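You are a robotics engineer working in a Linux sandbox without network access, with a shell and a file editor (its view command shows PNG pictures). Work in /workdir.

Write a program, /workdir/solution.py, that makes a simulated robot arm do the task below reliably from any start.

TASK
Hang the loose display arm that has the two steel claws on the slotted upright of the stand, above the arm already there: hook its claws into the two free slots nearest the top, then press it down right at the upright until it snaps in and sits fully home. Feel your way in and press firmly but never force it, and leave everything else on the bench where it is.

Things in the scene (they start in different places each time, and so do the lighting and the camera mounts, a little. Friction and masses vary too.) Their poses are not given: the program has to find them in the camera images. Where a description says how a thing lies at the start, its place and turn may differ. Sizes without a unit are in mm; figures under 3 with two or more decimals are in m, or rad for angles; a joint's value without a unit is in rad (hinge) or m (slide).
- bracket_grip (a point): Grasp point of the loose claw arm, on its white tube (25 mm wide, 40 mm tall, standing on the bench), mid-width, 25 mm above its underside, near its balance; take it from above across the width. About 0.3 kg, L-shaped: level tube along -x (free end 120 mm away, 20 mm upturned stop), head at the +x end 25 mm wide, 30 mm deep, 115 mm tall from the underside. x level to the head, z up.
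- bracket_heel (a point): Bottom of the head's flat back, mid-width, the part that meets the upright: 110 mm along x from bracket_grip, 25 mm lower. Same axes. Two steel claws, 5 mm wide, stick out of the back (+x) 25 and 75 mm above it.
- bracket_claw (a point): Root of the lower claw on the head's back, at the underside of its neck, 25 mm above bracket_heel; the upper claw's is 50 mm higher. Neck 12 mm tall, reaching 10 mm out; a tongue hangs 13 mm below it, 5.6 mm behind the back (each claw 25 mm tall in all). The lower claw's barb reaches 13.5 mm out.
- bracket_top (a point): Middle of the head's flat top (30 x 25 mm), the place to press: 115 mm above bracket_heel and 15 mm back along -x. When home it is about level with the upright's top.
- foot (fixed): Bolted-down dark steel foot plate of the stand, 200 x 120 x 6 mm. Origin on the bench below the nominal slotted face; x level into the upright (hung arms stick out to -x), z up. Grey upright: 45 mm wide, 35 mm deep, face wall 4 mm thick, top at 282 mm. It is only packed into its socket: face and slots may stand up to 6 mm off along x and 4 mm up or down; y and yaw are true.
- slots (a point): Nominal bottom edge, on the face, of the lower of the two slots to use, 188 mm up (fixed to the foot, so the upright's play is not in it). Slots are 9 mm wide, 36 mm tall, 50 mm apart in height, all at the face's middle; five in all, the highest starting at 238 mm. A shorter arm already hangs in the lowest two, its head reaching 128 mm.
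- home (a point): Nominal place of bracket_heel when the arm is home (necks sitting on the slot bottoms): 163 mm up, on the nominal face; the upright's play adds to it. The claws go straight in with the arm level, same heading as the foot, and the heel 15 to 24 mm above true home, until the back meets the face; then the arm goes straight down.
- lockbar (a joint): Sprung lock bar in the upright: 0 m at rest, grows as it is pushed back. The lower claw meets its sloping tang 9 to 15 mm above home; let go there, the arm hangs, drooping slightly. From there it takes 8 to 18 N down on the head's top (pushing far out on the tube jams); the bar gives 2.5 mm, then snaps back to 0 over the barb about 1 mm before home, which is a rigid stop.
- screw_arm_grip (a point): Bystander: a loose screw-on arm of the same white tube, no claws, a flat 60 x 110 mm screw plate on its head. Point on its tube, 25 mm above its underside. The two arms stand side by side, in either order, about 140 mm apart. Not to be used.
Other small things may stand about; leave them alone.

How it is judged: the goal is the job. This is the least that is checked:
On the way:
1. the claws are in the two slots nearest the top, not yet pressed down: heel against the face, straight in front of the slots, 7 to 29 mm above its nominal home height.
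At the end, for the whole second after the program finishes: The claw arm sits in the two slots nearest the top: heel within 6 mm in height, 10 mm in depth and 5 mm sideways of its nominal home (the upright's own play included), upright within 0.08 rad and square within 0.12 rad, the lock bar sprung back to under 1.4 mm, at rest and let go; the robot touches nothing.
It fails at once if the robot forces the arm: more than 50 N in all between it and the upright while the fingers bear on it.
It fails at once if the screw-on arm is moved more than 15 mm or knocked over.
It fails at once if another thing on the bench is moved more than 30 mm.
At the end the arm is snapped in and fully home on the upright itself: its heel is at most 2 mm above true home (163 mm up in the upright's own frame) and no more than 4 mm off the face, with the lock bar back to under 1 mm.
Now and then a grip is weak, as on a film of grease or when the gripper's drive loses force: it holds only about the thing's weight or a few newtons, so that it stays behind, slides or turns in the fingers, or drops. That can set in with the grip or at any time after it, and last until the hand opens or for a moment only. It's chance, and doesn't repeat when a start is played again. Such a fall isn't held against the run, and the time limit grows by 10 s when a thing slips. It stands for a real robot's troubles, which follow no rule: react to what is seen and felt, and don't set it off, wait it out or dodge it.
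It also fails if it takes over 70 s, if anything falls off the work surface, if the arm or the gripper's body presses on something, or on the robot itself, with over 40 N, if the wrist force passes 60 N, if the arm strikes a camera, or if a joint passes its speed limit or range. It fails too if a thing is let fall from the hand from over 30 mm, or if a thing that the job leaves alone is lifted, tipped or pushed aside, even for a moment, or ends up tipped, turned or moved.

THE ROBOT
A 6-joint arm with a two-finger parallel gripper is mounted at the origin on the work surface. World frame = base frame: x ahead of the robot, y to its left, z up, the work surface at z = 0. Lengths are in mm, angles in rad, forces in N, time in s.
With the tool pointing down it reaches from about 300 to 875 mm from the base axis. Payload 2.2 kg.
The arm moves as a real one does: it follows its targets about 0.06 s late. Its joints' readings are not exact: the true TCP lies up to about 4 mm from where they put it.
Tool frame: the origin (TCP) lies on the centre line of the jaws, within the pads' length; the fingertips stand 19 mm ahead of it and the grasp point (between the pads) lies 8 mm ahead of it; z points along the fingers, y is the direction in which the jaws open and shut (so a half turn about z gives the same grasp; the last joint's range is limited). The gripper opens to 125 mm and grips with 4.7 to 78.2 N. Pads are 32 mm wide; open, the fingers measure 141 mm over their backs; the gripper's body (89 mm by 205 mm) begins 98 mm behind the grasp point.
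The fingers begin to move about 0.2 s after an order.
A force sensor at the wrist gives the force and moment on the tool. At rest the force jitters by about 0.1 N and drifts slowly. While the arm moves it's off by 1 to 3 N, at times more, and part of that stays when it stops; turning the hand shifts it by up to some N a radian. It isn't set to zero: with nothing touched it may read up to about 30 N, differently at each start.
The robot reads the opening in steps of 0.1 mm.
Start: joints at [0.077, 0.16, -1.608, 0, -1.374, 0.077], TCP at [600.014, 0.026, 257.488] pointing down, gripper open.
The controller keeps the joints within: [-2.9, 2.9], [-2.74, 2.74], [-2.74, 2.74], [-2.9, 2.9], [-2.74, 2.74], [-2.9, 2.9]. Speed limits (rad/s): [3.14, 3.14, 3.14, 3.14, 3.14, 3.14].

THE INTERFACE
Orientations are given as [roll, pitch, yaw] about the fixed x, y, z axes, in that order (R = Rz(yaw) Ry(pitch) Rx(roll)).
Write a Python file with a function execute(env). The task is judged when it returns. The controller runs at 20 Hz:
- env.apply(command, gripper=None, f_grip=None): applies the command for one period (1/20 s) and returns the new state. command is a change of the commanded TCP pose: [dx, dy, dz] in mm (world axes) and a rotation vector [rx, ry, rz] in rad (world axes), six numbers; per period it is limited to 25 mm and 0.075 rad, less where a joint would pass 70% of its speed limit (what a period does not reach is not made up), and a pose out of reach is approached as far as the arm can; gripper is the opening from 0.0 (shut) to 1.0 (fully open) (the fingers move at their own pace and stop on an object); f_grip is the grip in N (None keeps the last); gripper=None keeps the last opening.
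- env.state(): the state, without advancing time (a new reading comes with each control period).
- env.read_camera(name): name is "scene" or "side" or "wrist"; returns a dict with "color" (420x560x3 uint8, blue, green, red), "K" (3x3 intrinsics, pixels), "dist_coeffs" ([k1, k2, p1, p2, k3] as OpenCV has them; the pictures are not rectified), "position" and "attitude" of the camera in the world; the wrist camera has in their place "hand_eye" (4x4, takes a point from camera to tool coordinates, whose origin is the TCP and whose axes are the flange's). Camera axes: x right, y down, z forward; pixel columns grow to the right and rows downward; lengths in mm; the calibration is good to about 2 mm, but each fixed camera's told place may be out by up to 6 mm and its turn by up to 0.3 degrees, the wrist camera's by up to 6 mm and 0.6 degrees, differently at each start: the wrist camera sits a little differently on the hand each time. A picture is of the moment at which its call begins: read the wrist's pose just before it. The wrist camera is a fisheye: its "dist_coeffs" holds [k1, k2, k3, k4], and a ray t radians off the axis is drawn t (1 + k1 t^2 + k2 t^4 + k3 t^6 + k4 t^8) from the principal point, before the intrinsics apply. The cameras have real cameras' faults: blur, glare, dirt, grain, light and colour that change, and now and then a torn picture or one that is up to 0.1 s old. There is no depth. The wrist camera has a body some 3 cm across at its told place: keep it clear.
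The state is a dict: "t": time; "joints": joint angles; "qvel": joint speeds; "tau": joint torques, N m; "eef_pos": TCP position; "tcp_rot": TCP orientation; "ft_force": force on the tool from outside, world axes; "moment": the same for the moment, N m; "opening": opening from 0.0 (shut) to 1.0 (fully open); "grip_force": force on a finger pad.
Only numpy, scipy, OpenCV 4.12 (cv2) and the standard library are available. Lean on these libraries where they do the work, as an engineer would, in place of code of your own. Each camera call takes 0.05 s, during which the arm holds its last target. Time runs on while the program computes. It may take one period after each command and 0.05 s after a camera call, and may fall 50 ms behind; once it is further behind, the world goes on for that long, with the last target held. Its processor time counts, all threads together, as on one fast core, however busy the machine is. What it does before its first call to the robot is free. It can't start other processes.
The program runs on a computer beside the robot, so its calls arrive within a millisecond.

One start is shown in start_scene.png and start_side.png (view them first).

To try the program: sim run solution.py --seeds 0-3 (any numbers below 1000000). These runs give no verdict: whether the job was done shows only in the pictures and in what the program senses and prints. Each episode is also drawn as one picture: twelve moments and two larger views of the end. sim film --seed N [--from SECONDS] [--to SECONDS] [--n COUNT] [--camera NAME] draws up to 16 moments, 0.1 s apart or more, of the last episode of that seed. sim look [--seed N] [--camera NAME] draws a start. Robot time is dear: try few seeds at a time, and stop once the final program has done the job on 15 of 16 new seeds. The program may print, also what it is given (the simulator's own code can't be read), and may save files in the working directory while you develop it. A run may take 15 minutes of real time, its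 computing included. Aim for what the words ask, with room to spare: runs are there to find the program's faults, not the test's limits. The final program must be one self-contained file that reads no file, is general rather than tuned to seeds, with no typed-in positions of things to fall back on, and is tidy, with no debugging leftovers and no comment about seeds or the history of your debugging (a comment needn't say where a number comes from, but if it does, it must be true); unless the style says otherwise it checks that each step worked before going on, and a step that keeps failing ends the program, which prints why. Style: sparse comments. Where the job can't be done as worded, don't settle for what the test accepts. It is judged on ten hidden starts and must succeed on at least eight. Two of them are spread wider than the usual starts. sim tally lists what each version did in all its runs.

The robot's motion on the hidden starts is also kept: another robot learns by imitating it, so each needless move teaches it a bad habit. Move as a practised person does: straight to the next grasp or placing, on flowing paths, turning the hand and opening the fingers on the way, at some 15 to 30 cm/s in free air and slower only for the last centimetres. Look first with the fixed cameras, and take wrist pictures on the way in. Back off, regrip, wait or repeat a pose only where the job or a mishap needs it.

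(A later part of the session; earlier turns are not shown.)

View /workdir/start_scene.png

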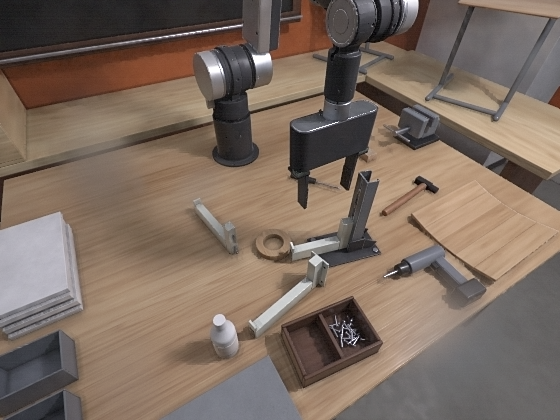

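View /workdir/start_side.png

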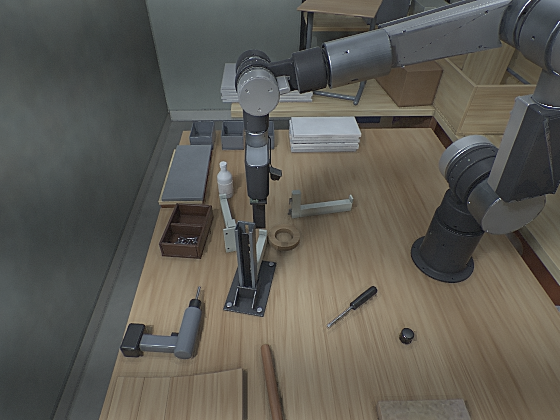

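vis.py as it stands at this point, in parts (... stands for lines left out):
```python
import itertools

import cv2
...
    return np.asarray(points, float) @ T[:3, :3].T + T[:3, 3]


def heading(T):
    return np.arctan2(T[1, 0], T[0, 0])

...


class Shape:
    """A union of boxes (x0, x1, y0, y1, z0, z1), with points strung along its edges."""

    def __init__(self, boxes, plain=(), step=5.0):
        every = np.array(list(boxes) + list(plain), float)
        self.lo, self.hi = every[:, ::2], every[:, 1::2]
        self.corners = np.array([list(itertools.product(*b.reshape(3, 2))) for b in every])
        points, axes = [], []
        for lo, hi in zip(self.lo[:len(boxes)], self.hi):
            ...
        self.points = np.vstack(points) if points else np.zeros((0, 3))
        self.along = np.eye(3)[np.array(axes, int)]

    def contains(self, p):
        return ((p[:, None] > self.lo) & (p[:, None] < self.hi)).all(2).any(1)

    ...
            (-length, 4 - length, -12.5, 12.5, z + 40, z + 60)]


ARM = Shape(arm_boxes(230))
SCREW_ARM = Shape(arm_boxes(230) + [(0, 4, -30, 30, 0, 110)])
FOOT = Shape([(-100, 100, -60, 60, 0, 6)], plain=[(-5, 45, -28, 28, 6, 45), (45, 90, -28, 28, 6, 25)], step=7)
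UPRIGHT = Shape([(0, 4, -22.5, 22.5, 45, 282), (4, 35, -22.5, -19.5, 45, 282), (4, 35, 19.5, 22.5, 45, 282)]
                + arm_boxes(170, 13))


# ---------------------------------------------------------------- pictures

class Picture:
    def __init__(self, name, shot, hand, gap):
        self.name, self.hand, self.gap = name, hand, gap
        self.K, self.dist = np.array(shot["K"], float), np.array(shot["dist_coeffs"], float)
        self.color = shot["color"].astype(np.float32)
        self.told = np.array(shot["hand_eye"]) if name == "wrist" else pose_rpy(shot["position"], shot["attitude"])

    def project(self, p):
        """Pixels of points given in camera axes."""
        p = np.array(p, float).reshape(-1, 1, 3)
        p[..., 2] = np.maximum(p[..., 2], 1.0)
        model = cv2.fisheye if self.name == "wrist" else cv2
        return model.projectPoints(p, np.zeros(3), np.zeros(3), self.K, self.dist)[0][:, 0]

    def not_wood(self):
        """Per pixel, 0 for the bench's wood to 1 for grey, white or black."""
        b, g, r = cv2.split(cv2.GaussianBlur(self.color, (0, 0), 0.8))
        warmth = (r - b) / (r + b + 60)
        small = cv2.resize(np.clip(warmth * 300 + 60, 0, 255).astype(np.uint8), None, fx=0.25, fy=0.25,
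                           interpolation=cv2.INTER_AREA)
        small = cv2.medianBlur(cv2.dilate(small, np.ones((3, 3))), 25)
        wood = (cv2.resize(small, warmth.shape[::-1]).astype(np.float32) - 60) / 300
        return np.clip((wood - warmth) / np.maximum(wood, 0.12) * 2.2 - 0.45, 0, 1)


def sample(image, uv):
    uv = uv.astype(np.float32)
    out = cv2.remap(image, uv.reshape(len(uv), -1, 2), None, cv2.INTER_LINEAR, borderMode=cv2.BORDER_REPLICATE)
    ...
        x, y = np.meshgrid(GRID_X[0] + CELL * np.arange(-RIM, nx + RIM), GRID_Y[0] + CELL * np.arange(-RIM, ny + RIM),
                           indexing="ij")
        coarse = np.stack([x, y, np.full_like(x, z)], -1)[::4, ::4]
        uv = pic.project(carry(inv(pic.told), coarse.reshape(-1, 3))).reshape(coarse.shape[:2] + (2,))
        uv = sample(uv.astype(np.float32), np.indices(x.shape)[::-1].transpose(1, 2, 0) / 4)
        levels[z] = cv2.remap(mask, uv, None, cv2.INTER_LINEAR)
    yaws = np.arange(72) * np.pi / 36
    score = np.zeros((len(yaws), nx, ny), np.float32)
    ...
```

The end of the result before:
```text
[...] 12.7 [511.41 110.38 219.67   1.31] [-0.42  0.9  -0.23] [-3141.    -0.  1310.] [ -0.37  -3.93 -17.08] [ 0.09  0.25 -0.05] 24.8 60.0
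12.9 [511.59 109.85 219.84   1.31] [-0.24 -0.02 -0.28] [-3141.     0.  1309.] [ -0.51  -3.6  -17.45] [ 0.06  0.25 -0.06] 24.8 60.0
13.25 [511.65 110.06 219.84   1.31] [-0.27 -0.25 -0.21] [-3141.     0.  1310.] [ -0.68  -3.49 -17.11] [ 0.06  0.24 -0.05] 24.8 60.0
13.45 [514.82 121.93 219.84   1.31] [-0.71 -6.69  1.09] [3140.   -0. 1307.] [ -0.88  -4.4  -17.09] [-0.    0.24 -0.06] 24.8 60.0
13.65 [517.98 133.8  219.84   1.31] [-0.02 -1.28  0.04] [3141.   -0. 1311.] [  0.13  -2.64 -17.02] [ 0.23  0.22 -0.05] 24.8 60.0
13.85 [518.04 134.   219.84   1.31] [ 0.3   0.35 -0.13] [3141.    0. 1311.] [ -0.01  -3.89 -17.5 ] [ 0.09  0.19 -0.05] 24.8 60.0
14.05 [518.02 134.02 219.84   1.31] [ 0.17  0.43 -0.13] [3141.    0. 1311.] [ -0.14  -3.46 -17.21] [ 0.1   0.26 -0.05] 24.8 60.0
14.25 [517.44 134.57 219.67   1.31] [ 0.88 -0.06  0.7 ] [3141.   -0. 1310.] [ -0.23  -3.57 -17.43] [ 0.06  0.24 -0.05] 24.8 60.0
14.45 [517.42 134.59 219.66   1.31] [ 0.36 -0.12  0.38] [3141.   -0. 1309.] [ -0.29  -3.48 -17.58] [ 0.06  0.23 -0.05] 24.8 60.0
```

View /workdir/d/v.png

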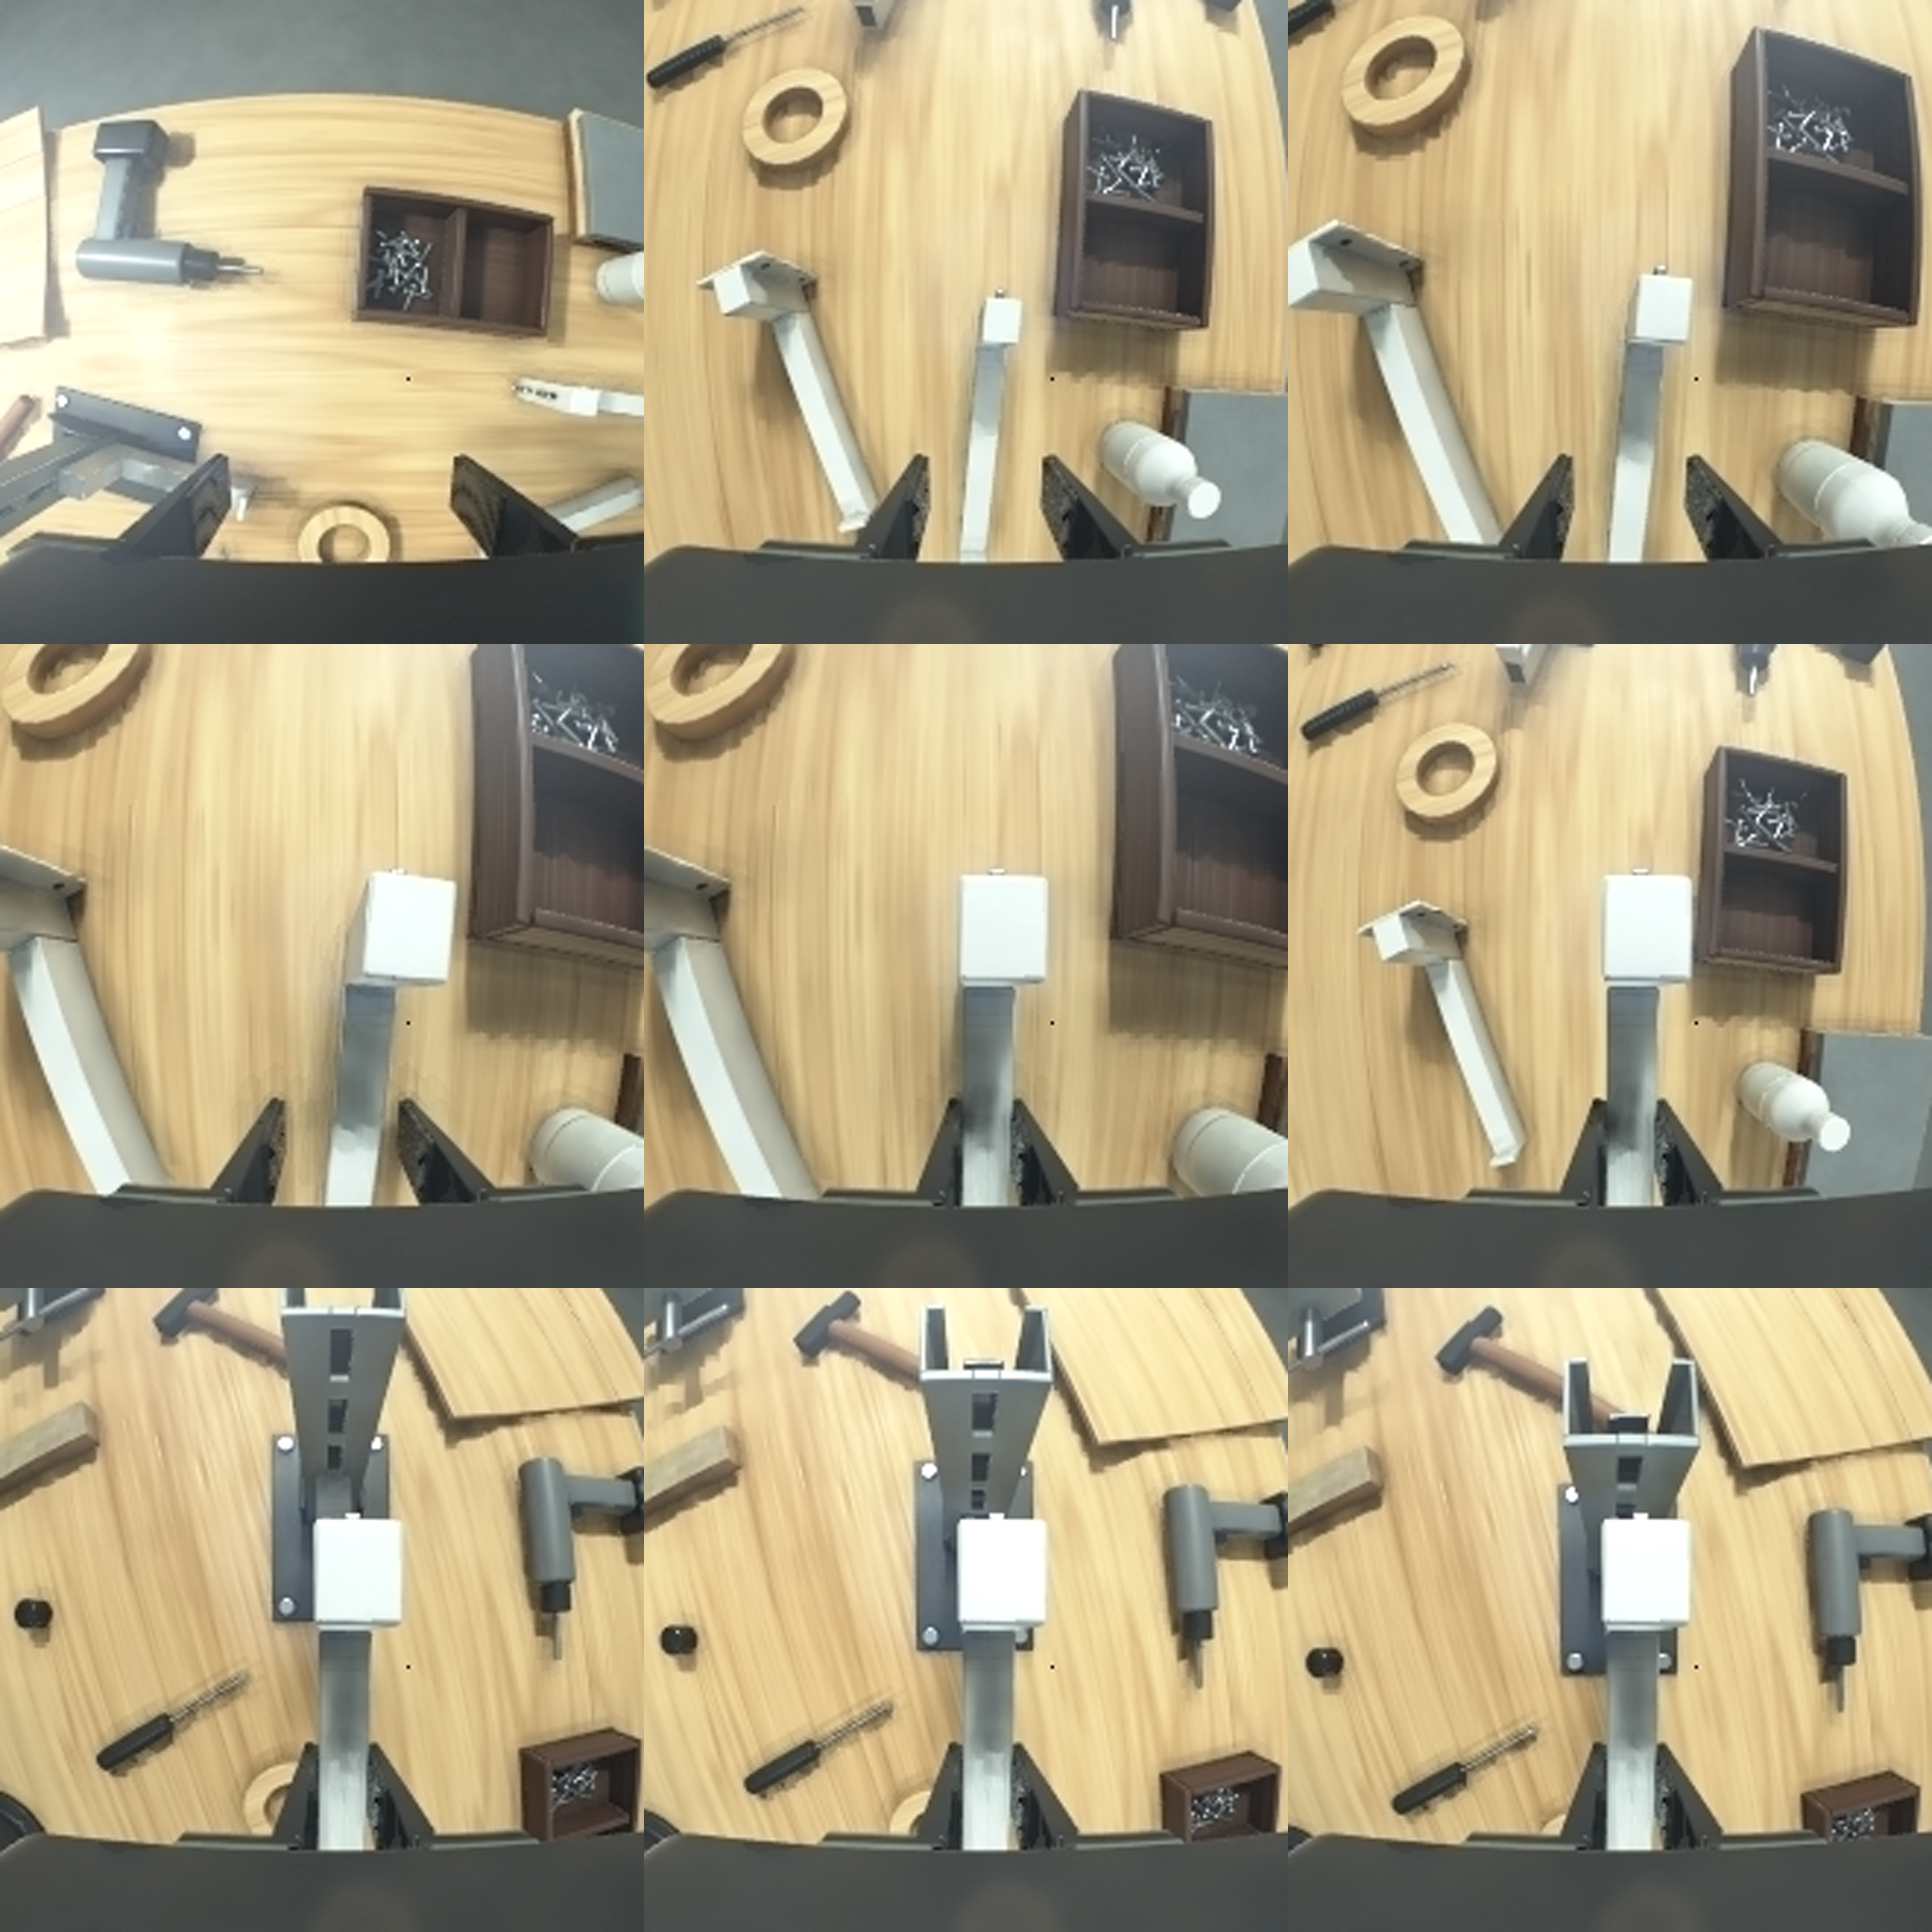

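```bash
cd /workdir; python3 - <<'E'
s=open('vis.py').read()
s=s.replace('''    """A union of boxes (x0, x1, y0, y1, z0, z1), with points strung along its edges."""

    def __init__(self, boxes, plain=(), step=5.0):''','''    """Boxes (x0, x1, y0, y1, z0, z1) and lines, with points strung along their edges; plain boxes only hide."""

    def __init__(self, boxes=(), plain=(), lines=(), step=5.0):''')
a=s.index("        self.corners =");b=s.index("    def contains")
s=s[:a]+'''        points, along = [np.zeros((0, 3))], [np.zeros((0, 3))]

        def string(p, q, keep=lambda at: at):
            length = np.linalg.norm(q - p)
            n = max(int(round(length / step)), 2)
            points.append(keep(p + (np.arange(n)[:, None] + 0.5) / n * (q - p)))
            along.append(np.tile((q - p) / n, (len(points[-1]), 1)))

        for lo, hi in zip(self.lo[:len(boxes)], self.hi):
            for a in np.flatnonzero(hi - lo > 8):
                u, v, w = np.roll(np.eye(3), -a, 0) * (hi - lo)
                around = [0.2 * (i * np.sign(v) + j * np.sign(w)) for i in (-1, 1) for j in (-1, 1)]
                for p in (lo, lo + v, lo + w, lo + v + w):
                    string(p, p + u, lambda at: at[np.sum([self.contains(at + d) for d in around], 0) % 2 == 1])
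        for p, q in np.array(lines, float):
            string(p, q)
        self.points, self.along = np.vstack(points), np.vstack(along)

'''+s[b:]
s=s.replace("every = np.array(list(boxes) + list(plain), float)","every = np.array(list(boxes) + list(plain), float).reshape(-1, 6)")
a=s.index("ARM = Shape");b=s.index("# ---------------------------------------------------------------- pictures")
s=s[:a]+'''def slot_lines(z):
    corners = [(0, -4.5, z), (0, 4.5, z), (0, 4.5, z + 36), (0, -4.5, z + 36)]
    return list(zip(corners, corners[1:] + corners[:1]))


def finger_shape(gap):
    y = gap / 2
    return Shape(lines=[line for s in (-1, 1) for line in (((16, s * y, 19), (-16, s * y, 19)),
                                                           ((16, s * (y + 4), 17), (16, s * (y + 10), -40)))], step=4)


def hand_shape(gap):
    y = gap / 2
    return Shape(plain=[(-16, 16, y, y + 11, -90, 19), (-16, 16, -y - 11, -y, -90, 19),
                        (-22, 22, -105, 105, -90, -70), (-45, 45, -105, 105, -200, -90), (-55, 55, -55, 55, -480, -200)])


ARM = Shape(arm_boxes(230))
PLATE = Shape([(0, 4, -30, 30, 0, 110)])
FOOT = Shape([(-100, 100, -60, 60, 0, 6)], plain=[(-5, 45, -28, 28, 6, 45), (45, 90, -28, 28, 6, 25)], step=7)
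UPRIGHT = Shape([(0, 4, -22.5, 22.5, 45, 282), (4, 35, -22.5, -19.5, 45, 282), (4, 35, 19.5, 22.5, 45, 282)]
                + arm_boxes(170, 13), lines=slot_lines(138) + slot_lines(188) + slot_lines(238))


'''+s[b:]
a=s.index("    def project(");b=s.index("    def not_wood")
s=s[:a]+'''    def project(self, p):
        """Pixels of points given in camera axes, and their derivatives by the points."""
        p = np.array(p, float).reshape(-1, 1, 3)
        p[..., 2] = np.maximum(p[..., 2], 1.0)
        model, column = (cv2.fisheye, 11) if self.name == "wrist" else (cv2, 3)
        uv, jacobian = model.projectPoints(p, np.zeros(3), np.zeros(3), self.K, self.dist)
        return uv[:, 0], jacobian[:, column:column + 3].reshape(-1, 2, 3)

    def edge_profiles(self, uv, normal, offsets):
        """Strength, 0 to 1, of the colour step across each model edge at each offset in pixels."""
        tangent = normal[:, ::-1] * (1, -1)
        at = (uv[:, None, None] + normal[:, None, None] * offsets[:, None, None]
              + tangent[:, None, None] * np.array([-1.2, 0, 1.2])[:, None])
        shift = 0.6 * normal[:, None, None]
        step = (sample(self.opponent, at + shift) - sample(self.opponent, at - shift)).mean(2)
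        strength = np.linalg.norm(step, axis=2)
        return strength / (strength + 14)

'''+s[b:]
s=s.replace('''        self.told =''','''        self.opponent = cv2.transform(cv2.GaussianBlur(self.color, (0, 0), 0.5),
                                      np.array([[0.3, 0.45, 0.25], [-1.0, 0.2, 0.8], [-0.25, 0.6, -0.35]]))
        self.told =''')
s=s.replace("def __init__(self, name, shot, hand, gap):\n        self.name, self.hand, self.gap = name, hand, gap","def __init__(self, name, shot, hand, gap, twist=np.zeros(6)):\n        self.name, self.hand, self.gap, self.twist = name, hand, gap, twist\n        self.blocker = hand_shape(gap)")
s=s.replace("coarse.reshape(-1, 3))).reshape","coarse.reshape(-1, 3)))[0].reshape")
s=s.replace("levels[z] = cv2.remap(mask, uv, None, cv2.INTER_LINEAR)","levels[z] = cv2.remap(mask, uv, None, cv2.INTER_LINEAR, borderValue=0.5)")
s+='''

# ---------------------------------------------------------------- estimation

PRIORS = {
    "arm": (6, 6, 0, 0, 0, 0.05), "other": (6, 6, 0, 0, 0, 0.05), "foot": (8, 8, 0, 0, 0, 0.06),
    "play": (3.5, 0, 2.3, 0, 0, 0), "hand": (2, 2, 2, 0.003, 0.003, 0.003), "jitter": (0,) * 6,
    "scene": (3, 3, 3, 0.003, 0.003, 0.003), "side": (3, 3, 3, 0.003, 0.003, 0.003),
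    "wrist": (3, 3, 3, 0.006, 0.006, 0.006),
}
BLOCK = {name: slice(6 * i, 6 * i + 6) for i, name in enumerate(PRIORS)}
DRAWS = np.random.default_rng(0).standard_normal((3, 500, 6))
PIXEL_NOISE = 0.7


class Belief:
    """Kalman filter over the things' poses and the cameras' and the hand's errors, fed with edges in pictures."""

    def __init__(self):
        self.T = {name: np.eye(4) for name in PRIORS}
        self.P = np.diag(np.concatenate(list(PRIORS.values())).astype(float) ** 2)
        self.known, self.held, self.last_hand = set(), False, None

    def copy(self):
        twin = copy.copy(self)
        twin.T, twin.P, twin.known = dict(self.T), self.P.copy(), set(self.known)
        return twin

    def place(self, name, T, sigma=None):
        self.T[name] = T
        self.P[BLOCK[name]] = self.P[:, BLOCK[name]] = 0
        self.P[BLOCK[name], BLOCK[name]] = np.diag(np.square(PRIORS[name] if sigma is None else sigma))
        self.known.add(name)

    def loosen(self, name, sigma):
        self.P[BLOCK[name], BLOCK[name]] += np.diag(np.square(sigma))

    def true_hand(self, read, errors=("hand",)):
        at = pose(read[:3, 3])
        for name in errors:
            read = at @ self.T[name] @ inv(at) @ read
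        return read

    def frames(self, pic):
        """For the camera and each part: its pose, and the frames of the blocks that move it."""
        T = self.T
        hand = self.true_hand(pic.hand, ("hand", "jitter"))
        by_hand = dict.fromkeys(("hand", "jitter"), pose(hand[:3, 3]))
        wrist = pic.name == "wrist"
        camera = (hand @ pic.told if wrist else pic.told) @ T[pic.name]
        arm = hand @ T["arm"] if self.held else T["arm"]
        upright = T["foot"] @ T["play"]
        out = {"camera": (camera, {pic.name: camera, **(by_hand if wrist else {})}), "fingers": (hand, by_hand)}
        if "arm" in self.known:
            out["arm"] = (arm, {"arm": arm, **(by_hand if self.held else {})})
        if "other" in self.known:
            out["other"] = (T["other"], {"other": T["other"]})
        if "foot" in self.known:
            out["foot"] = (T["foot"], {"foot": T["foot"]})
            out["upright"] = (upright, {"foot": T["foot"], "play": upright})
        return out

    def visible(self, pic, part, points):
        frames = self.frames(pic)
        camera, hand = frames["camera"][0], frames["fingers"][0]
        world = carry(frames[part][0], points)
        local = carry(inv(camera), world)
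        uv = pic.project(local)[0]
        seen = (local[:, 2] > 30) & (uv > 8).all(1) & (uv < np.array(pic.color.shape[1::-1]) - 8).all(1)
        blockers = [(frames[name][0], shape) for name, shape in SHAPES.items() if name in frames]
        if pic.name == "wrist":
            ray = (world - camera[:3, 3]) @ hand[:3, :3]
            seen &= (ray[:, 0] > -0.5 * ray[:, 2]) & (local[:, 2] > 0.45 * np.linalg.norm(local, axis=1))
        if part != "fingers":
            blockers.append((hand, pic.blocker))
        for T, shape in blockers:
            back = inv(T)
            seen[seen] = ~shape.hides(carry(back, world[seen]), carry(back, camera[:3, 3]))
        return seen

    def linearise(self, pic, part, points, along):
        """Edge points' pixels, normals, weights, and the derivative of their normal shift by the state."""
        frames = self.frames(pic)
        (camera, camera_blocks), (T, part_blocks) = frames["camera"], frames[part]
        world = carry(T, points)
        uv, duv = pic.project(carry(inv(camera), world))
        duv = duv @ camera[:3, :3].T
        tangent = np.einsum("nij,nj->ni", duv, along @ T[:3, :3].T)
        length = np.linalg.norm(tangent, axis=1) + 1e-6
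        normal = tangent[:, ::-1] * (-1, 1) / length[:, None]
        pull = np.einsum("ni,nij->nj", normal, duv)
        moment = np.cross(world, pull)
        J = np.zeros((len(uv), len(self.P)))
        for sign, blocks in ((1, part_blocks), (-1, camera_blocks)):
            for name, F in blocks.items():
                turn = moment - pull @ skew(F[:3, 3]).T
                J[:, BLOCK[name]] += sign * np.hstack([pull @ F[:3, :3], turn @ F[:3, :3]])
        return uv, normal, np.minimum(length / 4, 1), J

    def begin(self, pic):
        """Start on a picture: the arm's error has drifted with its travel, and the picture may be a little old."""
        if self.last_hand is not None:
            far = np.linalg.norm(pic.hand[:3, 3] - self.last_hand[:3, 3]) / 500
            turn = abs(wrap(heading(pic.hand) - heading(self.last_hand))) / 4
            self.loosen("hand", np.array(PRIORS["hand"]) * 0.7 * np.sqrt(min(far + turn, 1)))
        self.last_hand = pic.hand
        self.place("jitter", np.eye(4), (0.25, 0.25, 0.25, 0.0007, 0.0007, 0.0007))
        self.P[BLOCK["jitter"], BLOCK["jitter"]] += np.outer(pic.twist, pic.twist) * 0.05 ** 2

    def fit(self, pic, part, least=0.0):
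        """Fit a part's edges. Returns their mean strength and number; a fit weaker than `least` is dropped."""
        shape = finger_shape(pic.gap) if part == "fingers" else SHAPES[part]
        seen = self.visible(pic, part, shape.points)
        if seen.sum() < 8:
            return 0.0, 0.0
        points, along = shape.points[seen], shape.along[seen]
        prior = dict(self.T)
        values, vectors = np.linalg.eigh(self.P)
        root = vectors * np.sqrt(np.maximum(values, 0))

        def adopt(z):
            delta = root @ z
            self.T = {name: prior[name] @ pose(delta[b][:3], delta[b][3:]) for name, b in BLOCK.items()}

        uv, normal, weight, J = self.linearise(pic, part, points, along)
        z = rough_fit(pic, uv, normal, weight, J @ root)
        offsets = np.arange(-2.5, 2.6, 0.5)
        for window in (1.3, 1.0):
            adopt(z)
            uv, normal, weight, J = self.linearise(pic, part, points, along)
            A = J @ root
            shift, strength = nearest_peaks(pic.edge_profiles(uv, normal, offsets), offsets, window)
            target = shift + A @ z
            for _ in range(3):
                w = weight * strength ** 2 / (1 + ((target - A @ z) / (0.5 * window)) ** 2) / PIXEL_NOISE ** 2
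                information = np.eye(len(z)) + A.T @ (w[:, None] * A)
                z = np.linalg.solve(information, A.T @ (w * target))
        support = np.average(strength * np.exp(-0.5 * ((target - A @ z) / 0.7) ** 2), weights=weight)
        if support < least:
            self.T = prior
        else:
            adopt(z)
            self.P = root @ np.linalg.solve(information, root.T)
        return support, weight.sum()


def rough_fit(pic, uv, normal, weight, A):
    """Random search, in the prior's whitened coordinates, for the state that lays most edges on colour steps."""
    few = slice(None, None, 1 + len(uv) // 120)
    uv, normal, weight, A = uv[few], normal[few], weight[few], A[few]
    variance, axes = np.linalg.eigh(A.T @ A / len(A))
    spread, axes = np.sqrt(np.maximum(variance[-6:], 1e-9)), axes[:, -6:]
    reach = int(min(3.5 * np.linalg.norm(spread) + 3, 30))
    profiles = pic.edge_profiles(uv, normal, np.arange(-2 * reach, 2 * reach + 1) / 2)
    profiles = (profiles - profiles.mean(1, keepdims=True)) * (weight / weight.sum())[:, None]
    rows = np.arange(len(A)) * profiles.shape[1]
    best = np.zeros((1, 6))
    for draws, scale, blur in zip(DRAWS, (1.3, np.minimum(1.0 / spread, 0.7), np.minimum(0.4 / spread, 0.4)), (2, 1, 0.6)):
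        z = np.vstack([best, best[np.arange(len(draws)) % len(best)] + draws * scale])
        index = np.clip(np.rint(z @ (A @ axes).T * 2).astype(int) + 2 * reach, 0, 4 * reach)
        smooth = cv2.GaussianBlur(profiles, (11, 1), blur)
        score = smooth.ravel()[rows + index].sum(1) - 0.002 * (z ** 2).sum(1)
        best = z[np.argsort(-score)[:8]]
    return axes @ best[0]


def nearest_peaks(profiles, offsets, window):
    left, mid, right = profiles[:, :-2], profiles[:, 1:-1], profiles[:, 2:]
    merit = mid * ((mid >= left) & (mid > right)) * np.exp(-0.5 * (offsets[1:-1] / window) ** 2)
    at = np.arange(len(mid)), merit.argmax(1)
    a, b, c = left[at], mid[at], right[at]
    fine = np.clip(0.5 * (c - a) / np.maximum(2 * b - a - c, 1e-6), -0.5, 0.5)
    return offsets[1:-1][at[1]] + fine * (offsets[1] - offsets[0]), b * (merit[at] > 0)
'''
s=s.replace("import itertools","import copy")
s=s.replace("def heading(T)","def skew(v):\n    return np.array([[0, -v[2], v[1]], [v[2], 0, -v[0]], [-v[1], v[0], 0]])\n\n\ndef heading(T)")
s=s.replace("slot_lines(238))\n","slot_lines(238))\nSHAPES = {\"arm\": ARM, \"other\": SCREW_ARM, \"foot\": FOOT, \"upright\": UPRIGHT}\n").replace("PLATE = Shape([(0, 4, -30, 30, 0, 110)])","SCREW_ARM = Shape(arm_boxes(230) + [(0, 4, -30, 30, 0, 110)])")
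open('vis.py','w').write(s)
E
cat >> dev.py <<'E'
def overlay(V,B,pic,o,w,h,sc,parts=('fingers','arm','other','foot','upright')):
    o=np.array(o);im=crop(pic,o,w,h,sc);F=B.frames(pic)
    for part in parts:
        if part not in F or (part=='fingers' and pic.name!='wrist'): continue
        sh=V.finger_shape(pic.gap) if part=='fingers' else V.SHAPES[part]
        p=sh.points[B.visible(pic,part,sh.points)]
        if len(p):
            for u in pic.project(V.carry(V.inv(F['camera'][0])@F[part][0],p))[0]:
                cv2.circle(im,tuple(int(a) for a in ((u-o+.5)*sc-.5)*8),8 if sc>2.5 else 4,(255,0,255) if part=='other' else (0,0,255),-1,cv2.LINE_AA,3)
    return im
def vec(T): return np.r_[T[:3,3],cv2.Rodrigues(T[:3,:3])[0].ravel()*1000].round(1)
def around(V,B,pic,part,p,w,h,sc):
    F=B.frames(pic);u=pic.project(V.carry(V.inv(F['camera'][0])@F[part][0],[p]))[0][0]
    return overlay(V,B,pic,u-(w/2,h/2),w,h,sc)
np.set_printoptions(precision=2,suppress=True,linewidth=220)
E
cat > t3.py <<'E'
import vis as V
from dev import *
log,pics=pickle.load(open('d/col.pkl','rb'))
P={(t,n):V.Picture(n,c,V.pose_rpy(s['eef_pos'],s['tcp_rot']),s['opening']*125) for t,n,s,c in pics}
B=V.Belief();B.place('foot',V.flat(555,275,1.31));B.place('arm',V.flat(615,-320,1.57)@V.pose((110,0,0)));B.place('other',V.flat(460,-290,1.92)@V.pose((110,0,0)))
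ims=[];im2=[]
for tag in ('start','h150','h70','h0','lift','d90','d60','d35'):
    if tag=='lift':
        T=V.inv(B.true_hand(P['h0','wrist'].hand))@B.T['arm'];print(vec(T));B.held=True
        B.place('arm',V.pose((T[0,3],0,T[2,3]),(np.pi,0,0)),(3,.3,1.5,.003,.01,.003))
    for n in ('side','scene','wrist') if tag in('start','h150','d90') else ('wrist',):
        p=P[tag,n];B.begin(p);t=time.time()
        r=[(part,np.round(B.fit(p,part,.15),2).tolist()) for part in (('fingers',) if n=='wrist' else ())+('arm','other','foot','upright')]
        print(tag,n,round(time.time()-t,3),r)
        if n=='wrist' and tag in('start','h150','h0','d90','d60','d35'): ims.append(overlay(V,B,p,(190,55),170,200,4))
        elif n!='wrist': im2+=[around(V,B,p,'foot',(0,0,120),110,130,4.5),around(V,B,p,'other',(-80,0,40),110,130,4.5)]
    print('   ',{k:vec(B.T[k]).tolist() for k in ('foot','play','wrist','hand','arm')})
sheet(ims,3);sheet(im2,4,'d/v2.png')
E
python3 t3.py
```

View /workdir/d/v.png

View /workdir/d/v2.png

```text
start side 0.032 [('arm', [0.0, 0.0]), ('other', [0.62, 70.73]), ('foot', [0.77, 76.68]), ('upright', [0.47, 135.2])]
start scene 0.034 [('arm', [0.58, 95.89]), ('other', [0.48, 108.45]), ('foot', [0.63, 44.84]), ('upright', [0.51, 145.65])]
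start wrist 0.022 [('fingers', [0.72, 20.13]), ('arm', [0.61, 64.0]), ('other', [0.0, 0.0]), ('foot', [0.72, 32.65]), ('upright', [0.45, 10.0])]
    {'foot': [548.9, 269.2, -0.0, 0.0, -0.0, 1321.4], 'play': [0.7, 0.0, -1.3, 0.0, 0.0, 0.0], 'wrist': [-0.2, -3.2, -0.2, 4.8, -4.7, -5.7], 'hand': [0.5, 2.1, 0.4, 1.6, -0.9, 1.2], 'arm': [627.9, -211.8, -0.0, 0.0, -0.0, 1492.0]}
h150 side 0.03 [('arm', [0.6, 54.45]), ('other', [0.64, 70.04]), ('foot', [0.77, 77.22]), ('upright', [0.48, 126.7])]
h150 scene 0.03 [('arm', [0.57, 95.87]), ('other', [0.48, 57.34]), ('foot', [0.64, 44.41]), ('upright', [0.5, 142.58])]
h150 wrist 0.026 [('fingers', [0.72, 18.2]), ('arm', [0.53, 50.44]), ('other', [0.52, 91.73]), ('foot', [0.56, 15.63]), ('upright', [0.33, 23.64])]
    {'foot': [549.0, 269.6, -0.0, 0.0, 0.0, 1321.7], 'play': [0.7, 0.0, -1.5, 0.0, 0.0, 0.0], 'wrist': [-0.1, -3.4, -0.1, 3.2, -5.1, -6.0], 'hand': [-0.0, 1.5, -0.2, 0.8, -2.3, 1.0], 'arm': [628.3, -211.9, -0.0, 0.0, -0.0, 1491.7]}
h70 wrist 0.02 [('fingers', [0.72, 18.22]), ('arm', [0.48, 61.69]), ('other', [0.54, 115.07]), ('foot', [0.0, 0.0]), ('upright', [0.0, 0.0])]
    {'foot': [548.9, 269.6, -0.0, 0.0, 0.0, 1321.9], 'play': [0.7, 0.0, -1.5, 0.0, 0.0, 0.0], 'wrist': [-0.3, -3.5, -0.2, 2.6, -4.0, -6.1], 'hand': [-0.3, 1.5, 0.3, 0.8, -3.7, 1.4], 'arm': [628.4, -212.2, -0.0, 0.0, -0.0, 1491.7]}
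h0 wrist 0.016 [('fingers', [0.65, 18.2]), ('arm', [0.45, 72.35]), ('other', [0.51, 131.33]), ('foot', [0.0, 0.0]), ('upright', [0.0, 0.0])]
    {'foot': [549.0, 269.5, -0.0, 0.0, 0.0, 1322.1], 'play': [0.6, 0.0, -1.6, 0.0, 0.0, 0.0], 'wrist': [-0.6, -3.6, -0.3, 1.8, -2.6, -6.2], 'hand': [-0.8, 1.9, 0.6, 0.7, -5.8, 1.7], 'arm': [628.5, -212.4, -0.0, 0.0, -0.0, 1492.1]}
[  106.     14.1    37.7 -3134.2  -124.6    -1.7]
lift wrist 0.025 [('fingers', [0.56, 7.76]), ('arm', [0.65, 49.59]), ('other', [0.55, 87.01]), ('foot', [0.59, 18.99]), ('upright', [0.42, 27.39])]
    {'foot': [549.0, 269.5, -0.0, 0.0, -0.0, 1321.8], 'play': [0.6, 0.0, -1.6, 0.0, 0.0, 0.0], 'wrist': [-0.5, -3.6, -0.7, 1.5, -2.8, -5.7], 'hand': [-0.4, 1.4, 0.4, 0.6, -6.9, 1.2], 'arm': [105.1, -0.0, 38.5, 3141.2, 0.1, -5.1]}
d90 side 0.023 [('arm', [0.59, 46.75]), ('other', [0.0, 0.0]), ('foot', [0.78, 77.23]), ('upright', [0.48, 125.75])]
d90 scene 0.03 [('arm', [0.54, 58.85]), ('other', [0.45, 108.34]), ('foot', [0.65, 44.4]), ('upright', [0.5, 142.59])]
d90 wrist 0.022 [('fingers', [0.57, 7.75]), ('arm', [0.63, 49.61]), ('other', [0.0, 0.0]), ('foot', [0.71, 34.01]), ('upright', [0.52, 119.06])]
    {'foot': [548.9, 269.3, -0.0, 0.0, -0.0, 1322.8], 'play': [0.8, 0.0, -1.6, 0.0, 0.0, 0.0], 'wrist': [-0.5, -3.6, -0.7, 1.3, -2.7, -6.0], 'hand': [-0.1, 3.3, 1.4, 1.2, -6.4, 0.1], 'arm': [104.9, -0.1, 38.6, 3141.6, 1.1, -1.6]}
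d60 wrist 0.02 [('fingers', [0.57, 7.74]), ('arm', [0.62, 49.62]), ('other', [0.0, 0.0]), ('foot', [0.72, 31.67]), ('upright', [0.53, 108.9])]
    {'foot': [548.8, 269.2, -0.0, 0.0, -0.0, 1323.0], 'play': [0.9, 0.0, -1.6, 0.0, 0.0, 0.0], 'wrist': [-0.5, -3.5, -0.8, 1.4, -2.7, -6.0], 'hand': [0.0, 3.5, 1.2, 1.7, -6.2, -0.1], 'arm': [104.8, -0.1, 38.7, -3141.4, -1.5, 0.9]}
d35 wrist 0.019 [('fingers', [0.56, 7.73]), ('arm', [0.59, 49.62]), ('other', [0.0, 0.0]), ('foot', [0.75, 29.68]), ('upright', [0.52, 89.9])]
    {'foot': [548.8, 269.2, -0.0, 0.0, -0.0, 1323.3], 'play': [1.0, 0.0, -1.6, 0.0, 0.0, 0.0], 'wrist': [-0.5, -3.5, -0.8, 1.4, -2.8, -6.0], 'hand': [0.0, 3.8, 1.0, 1.9, -6.1, -0.5], 'arm': [104.8, -0.1, 38.8, -3141.3, -1.5, 0.7]}
```

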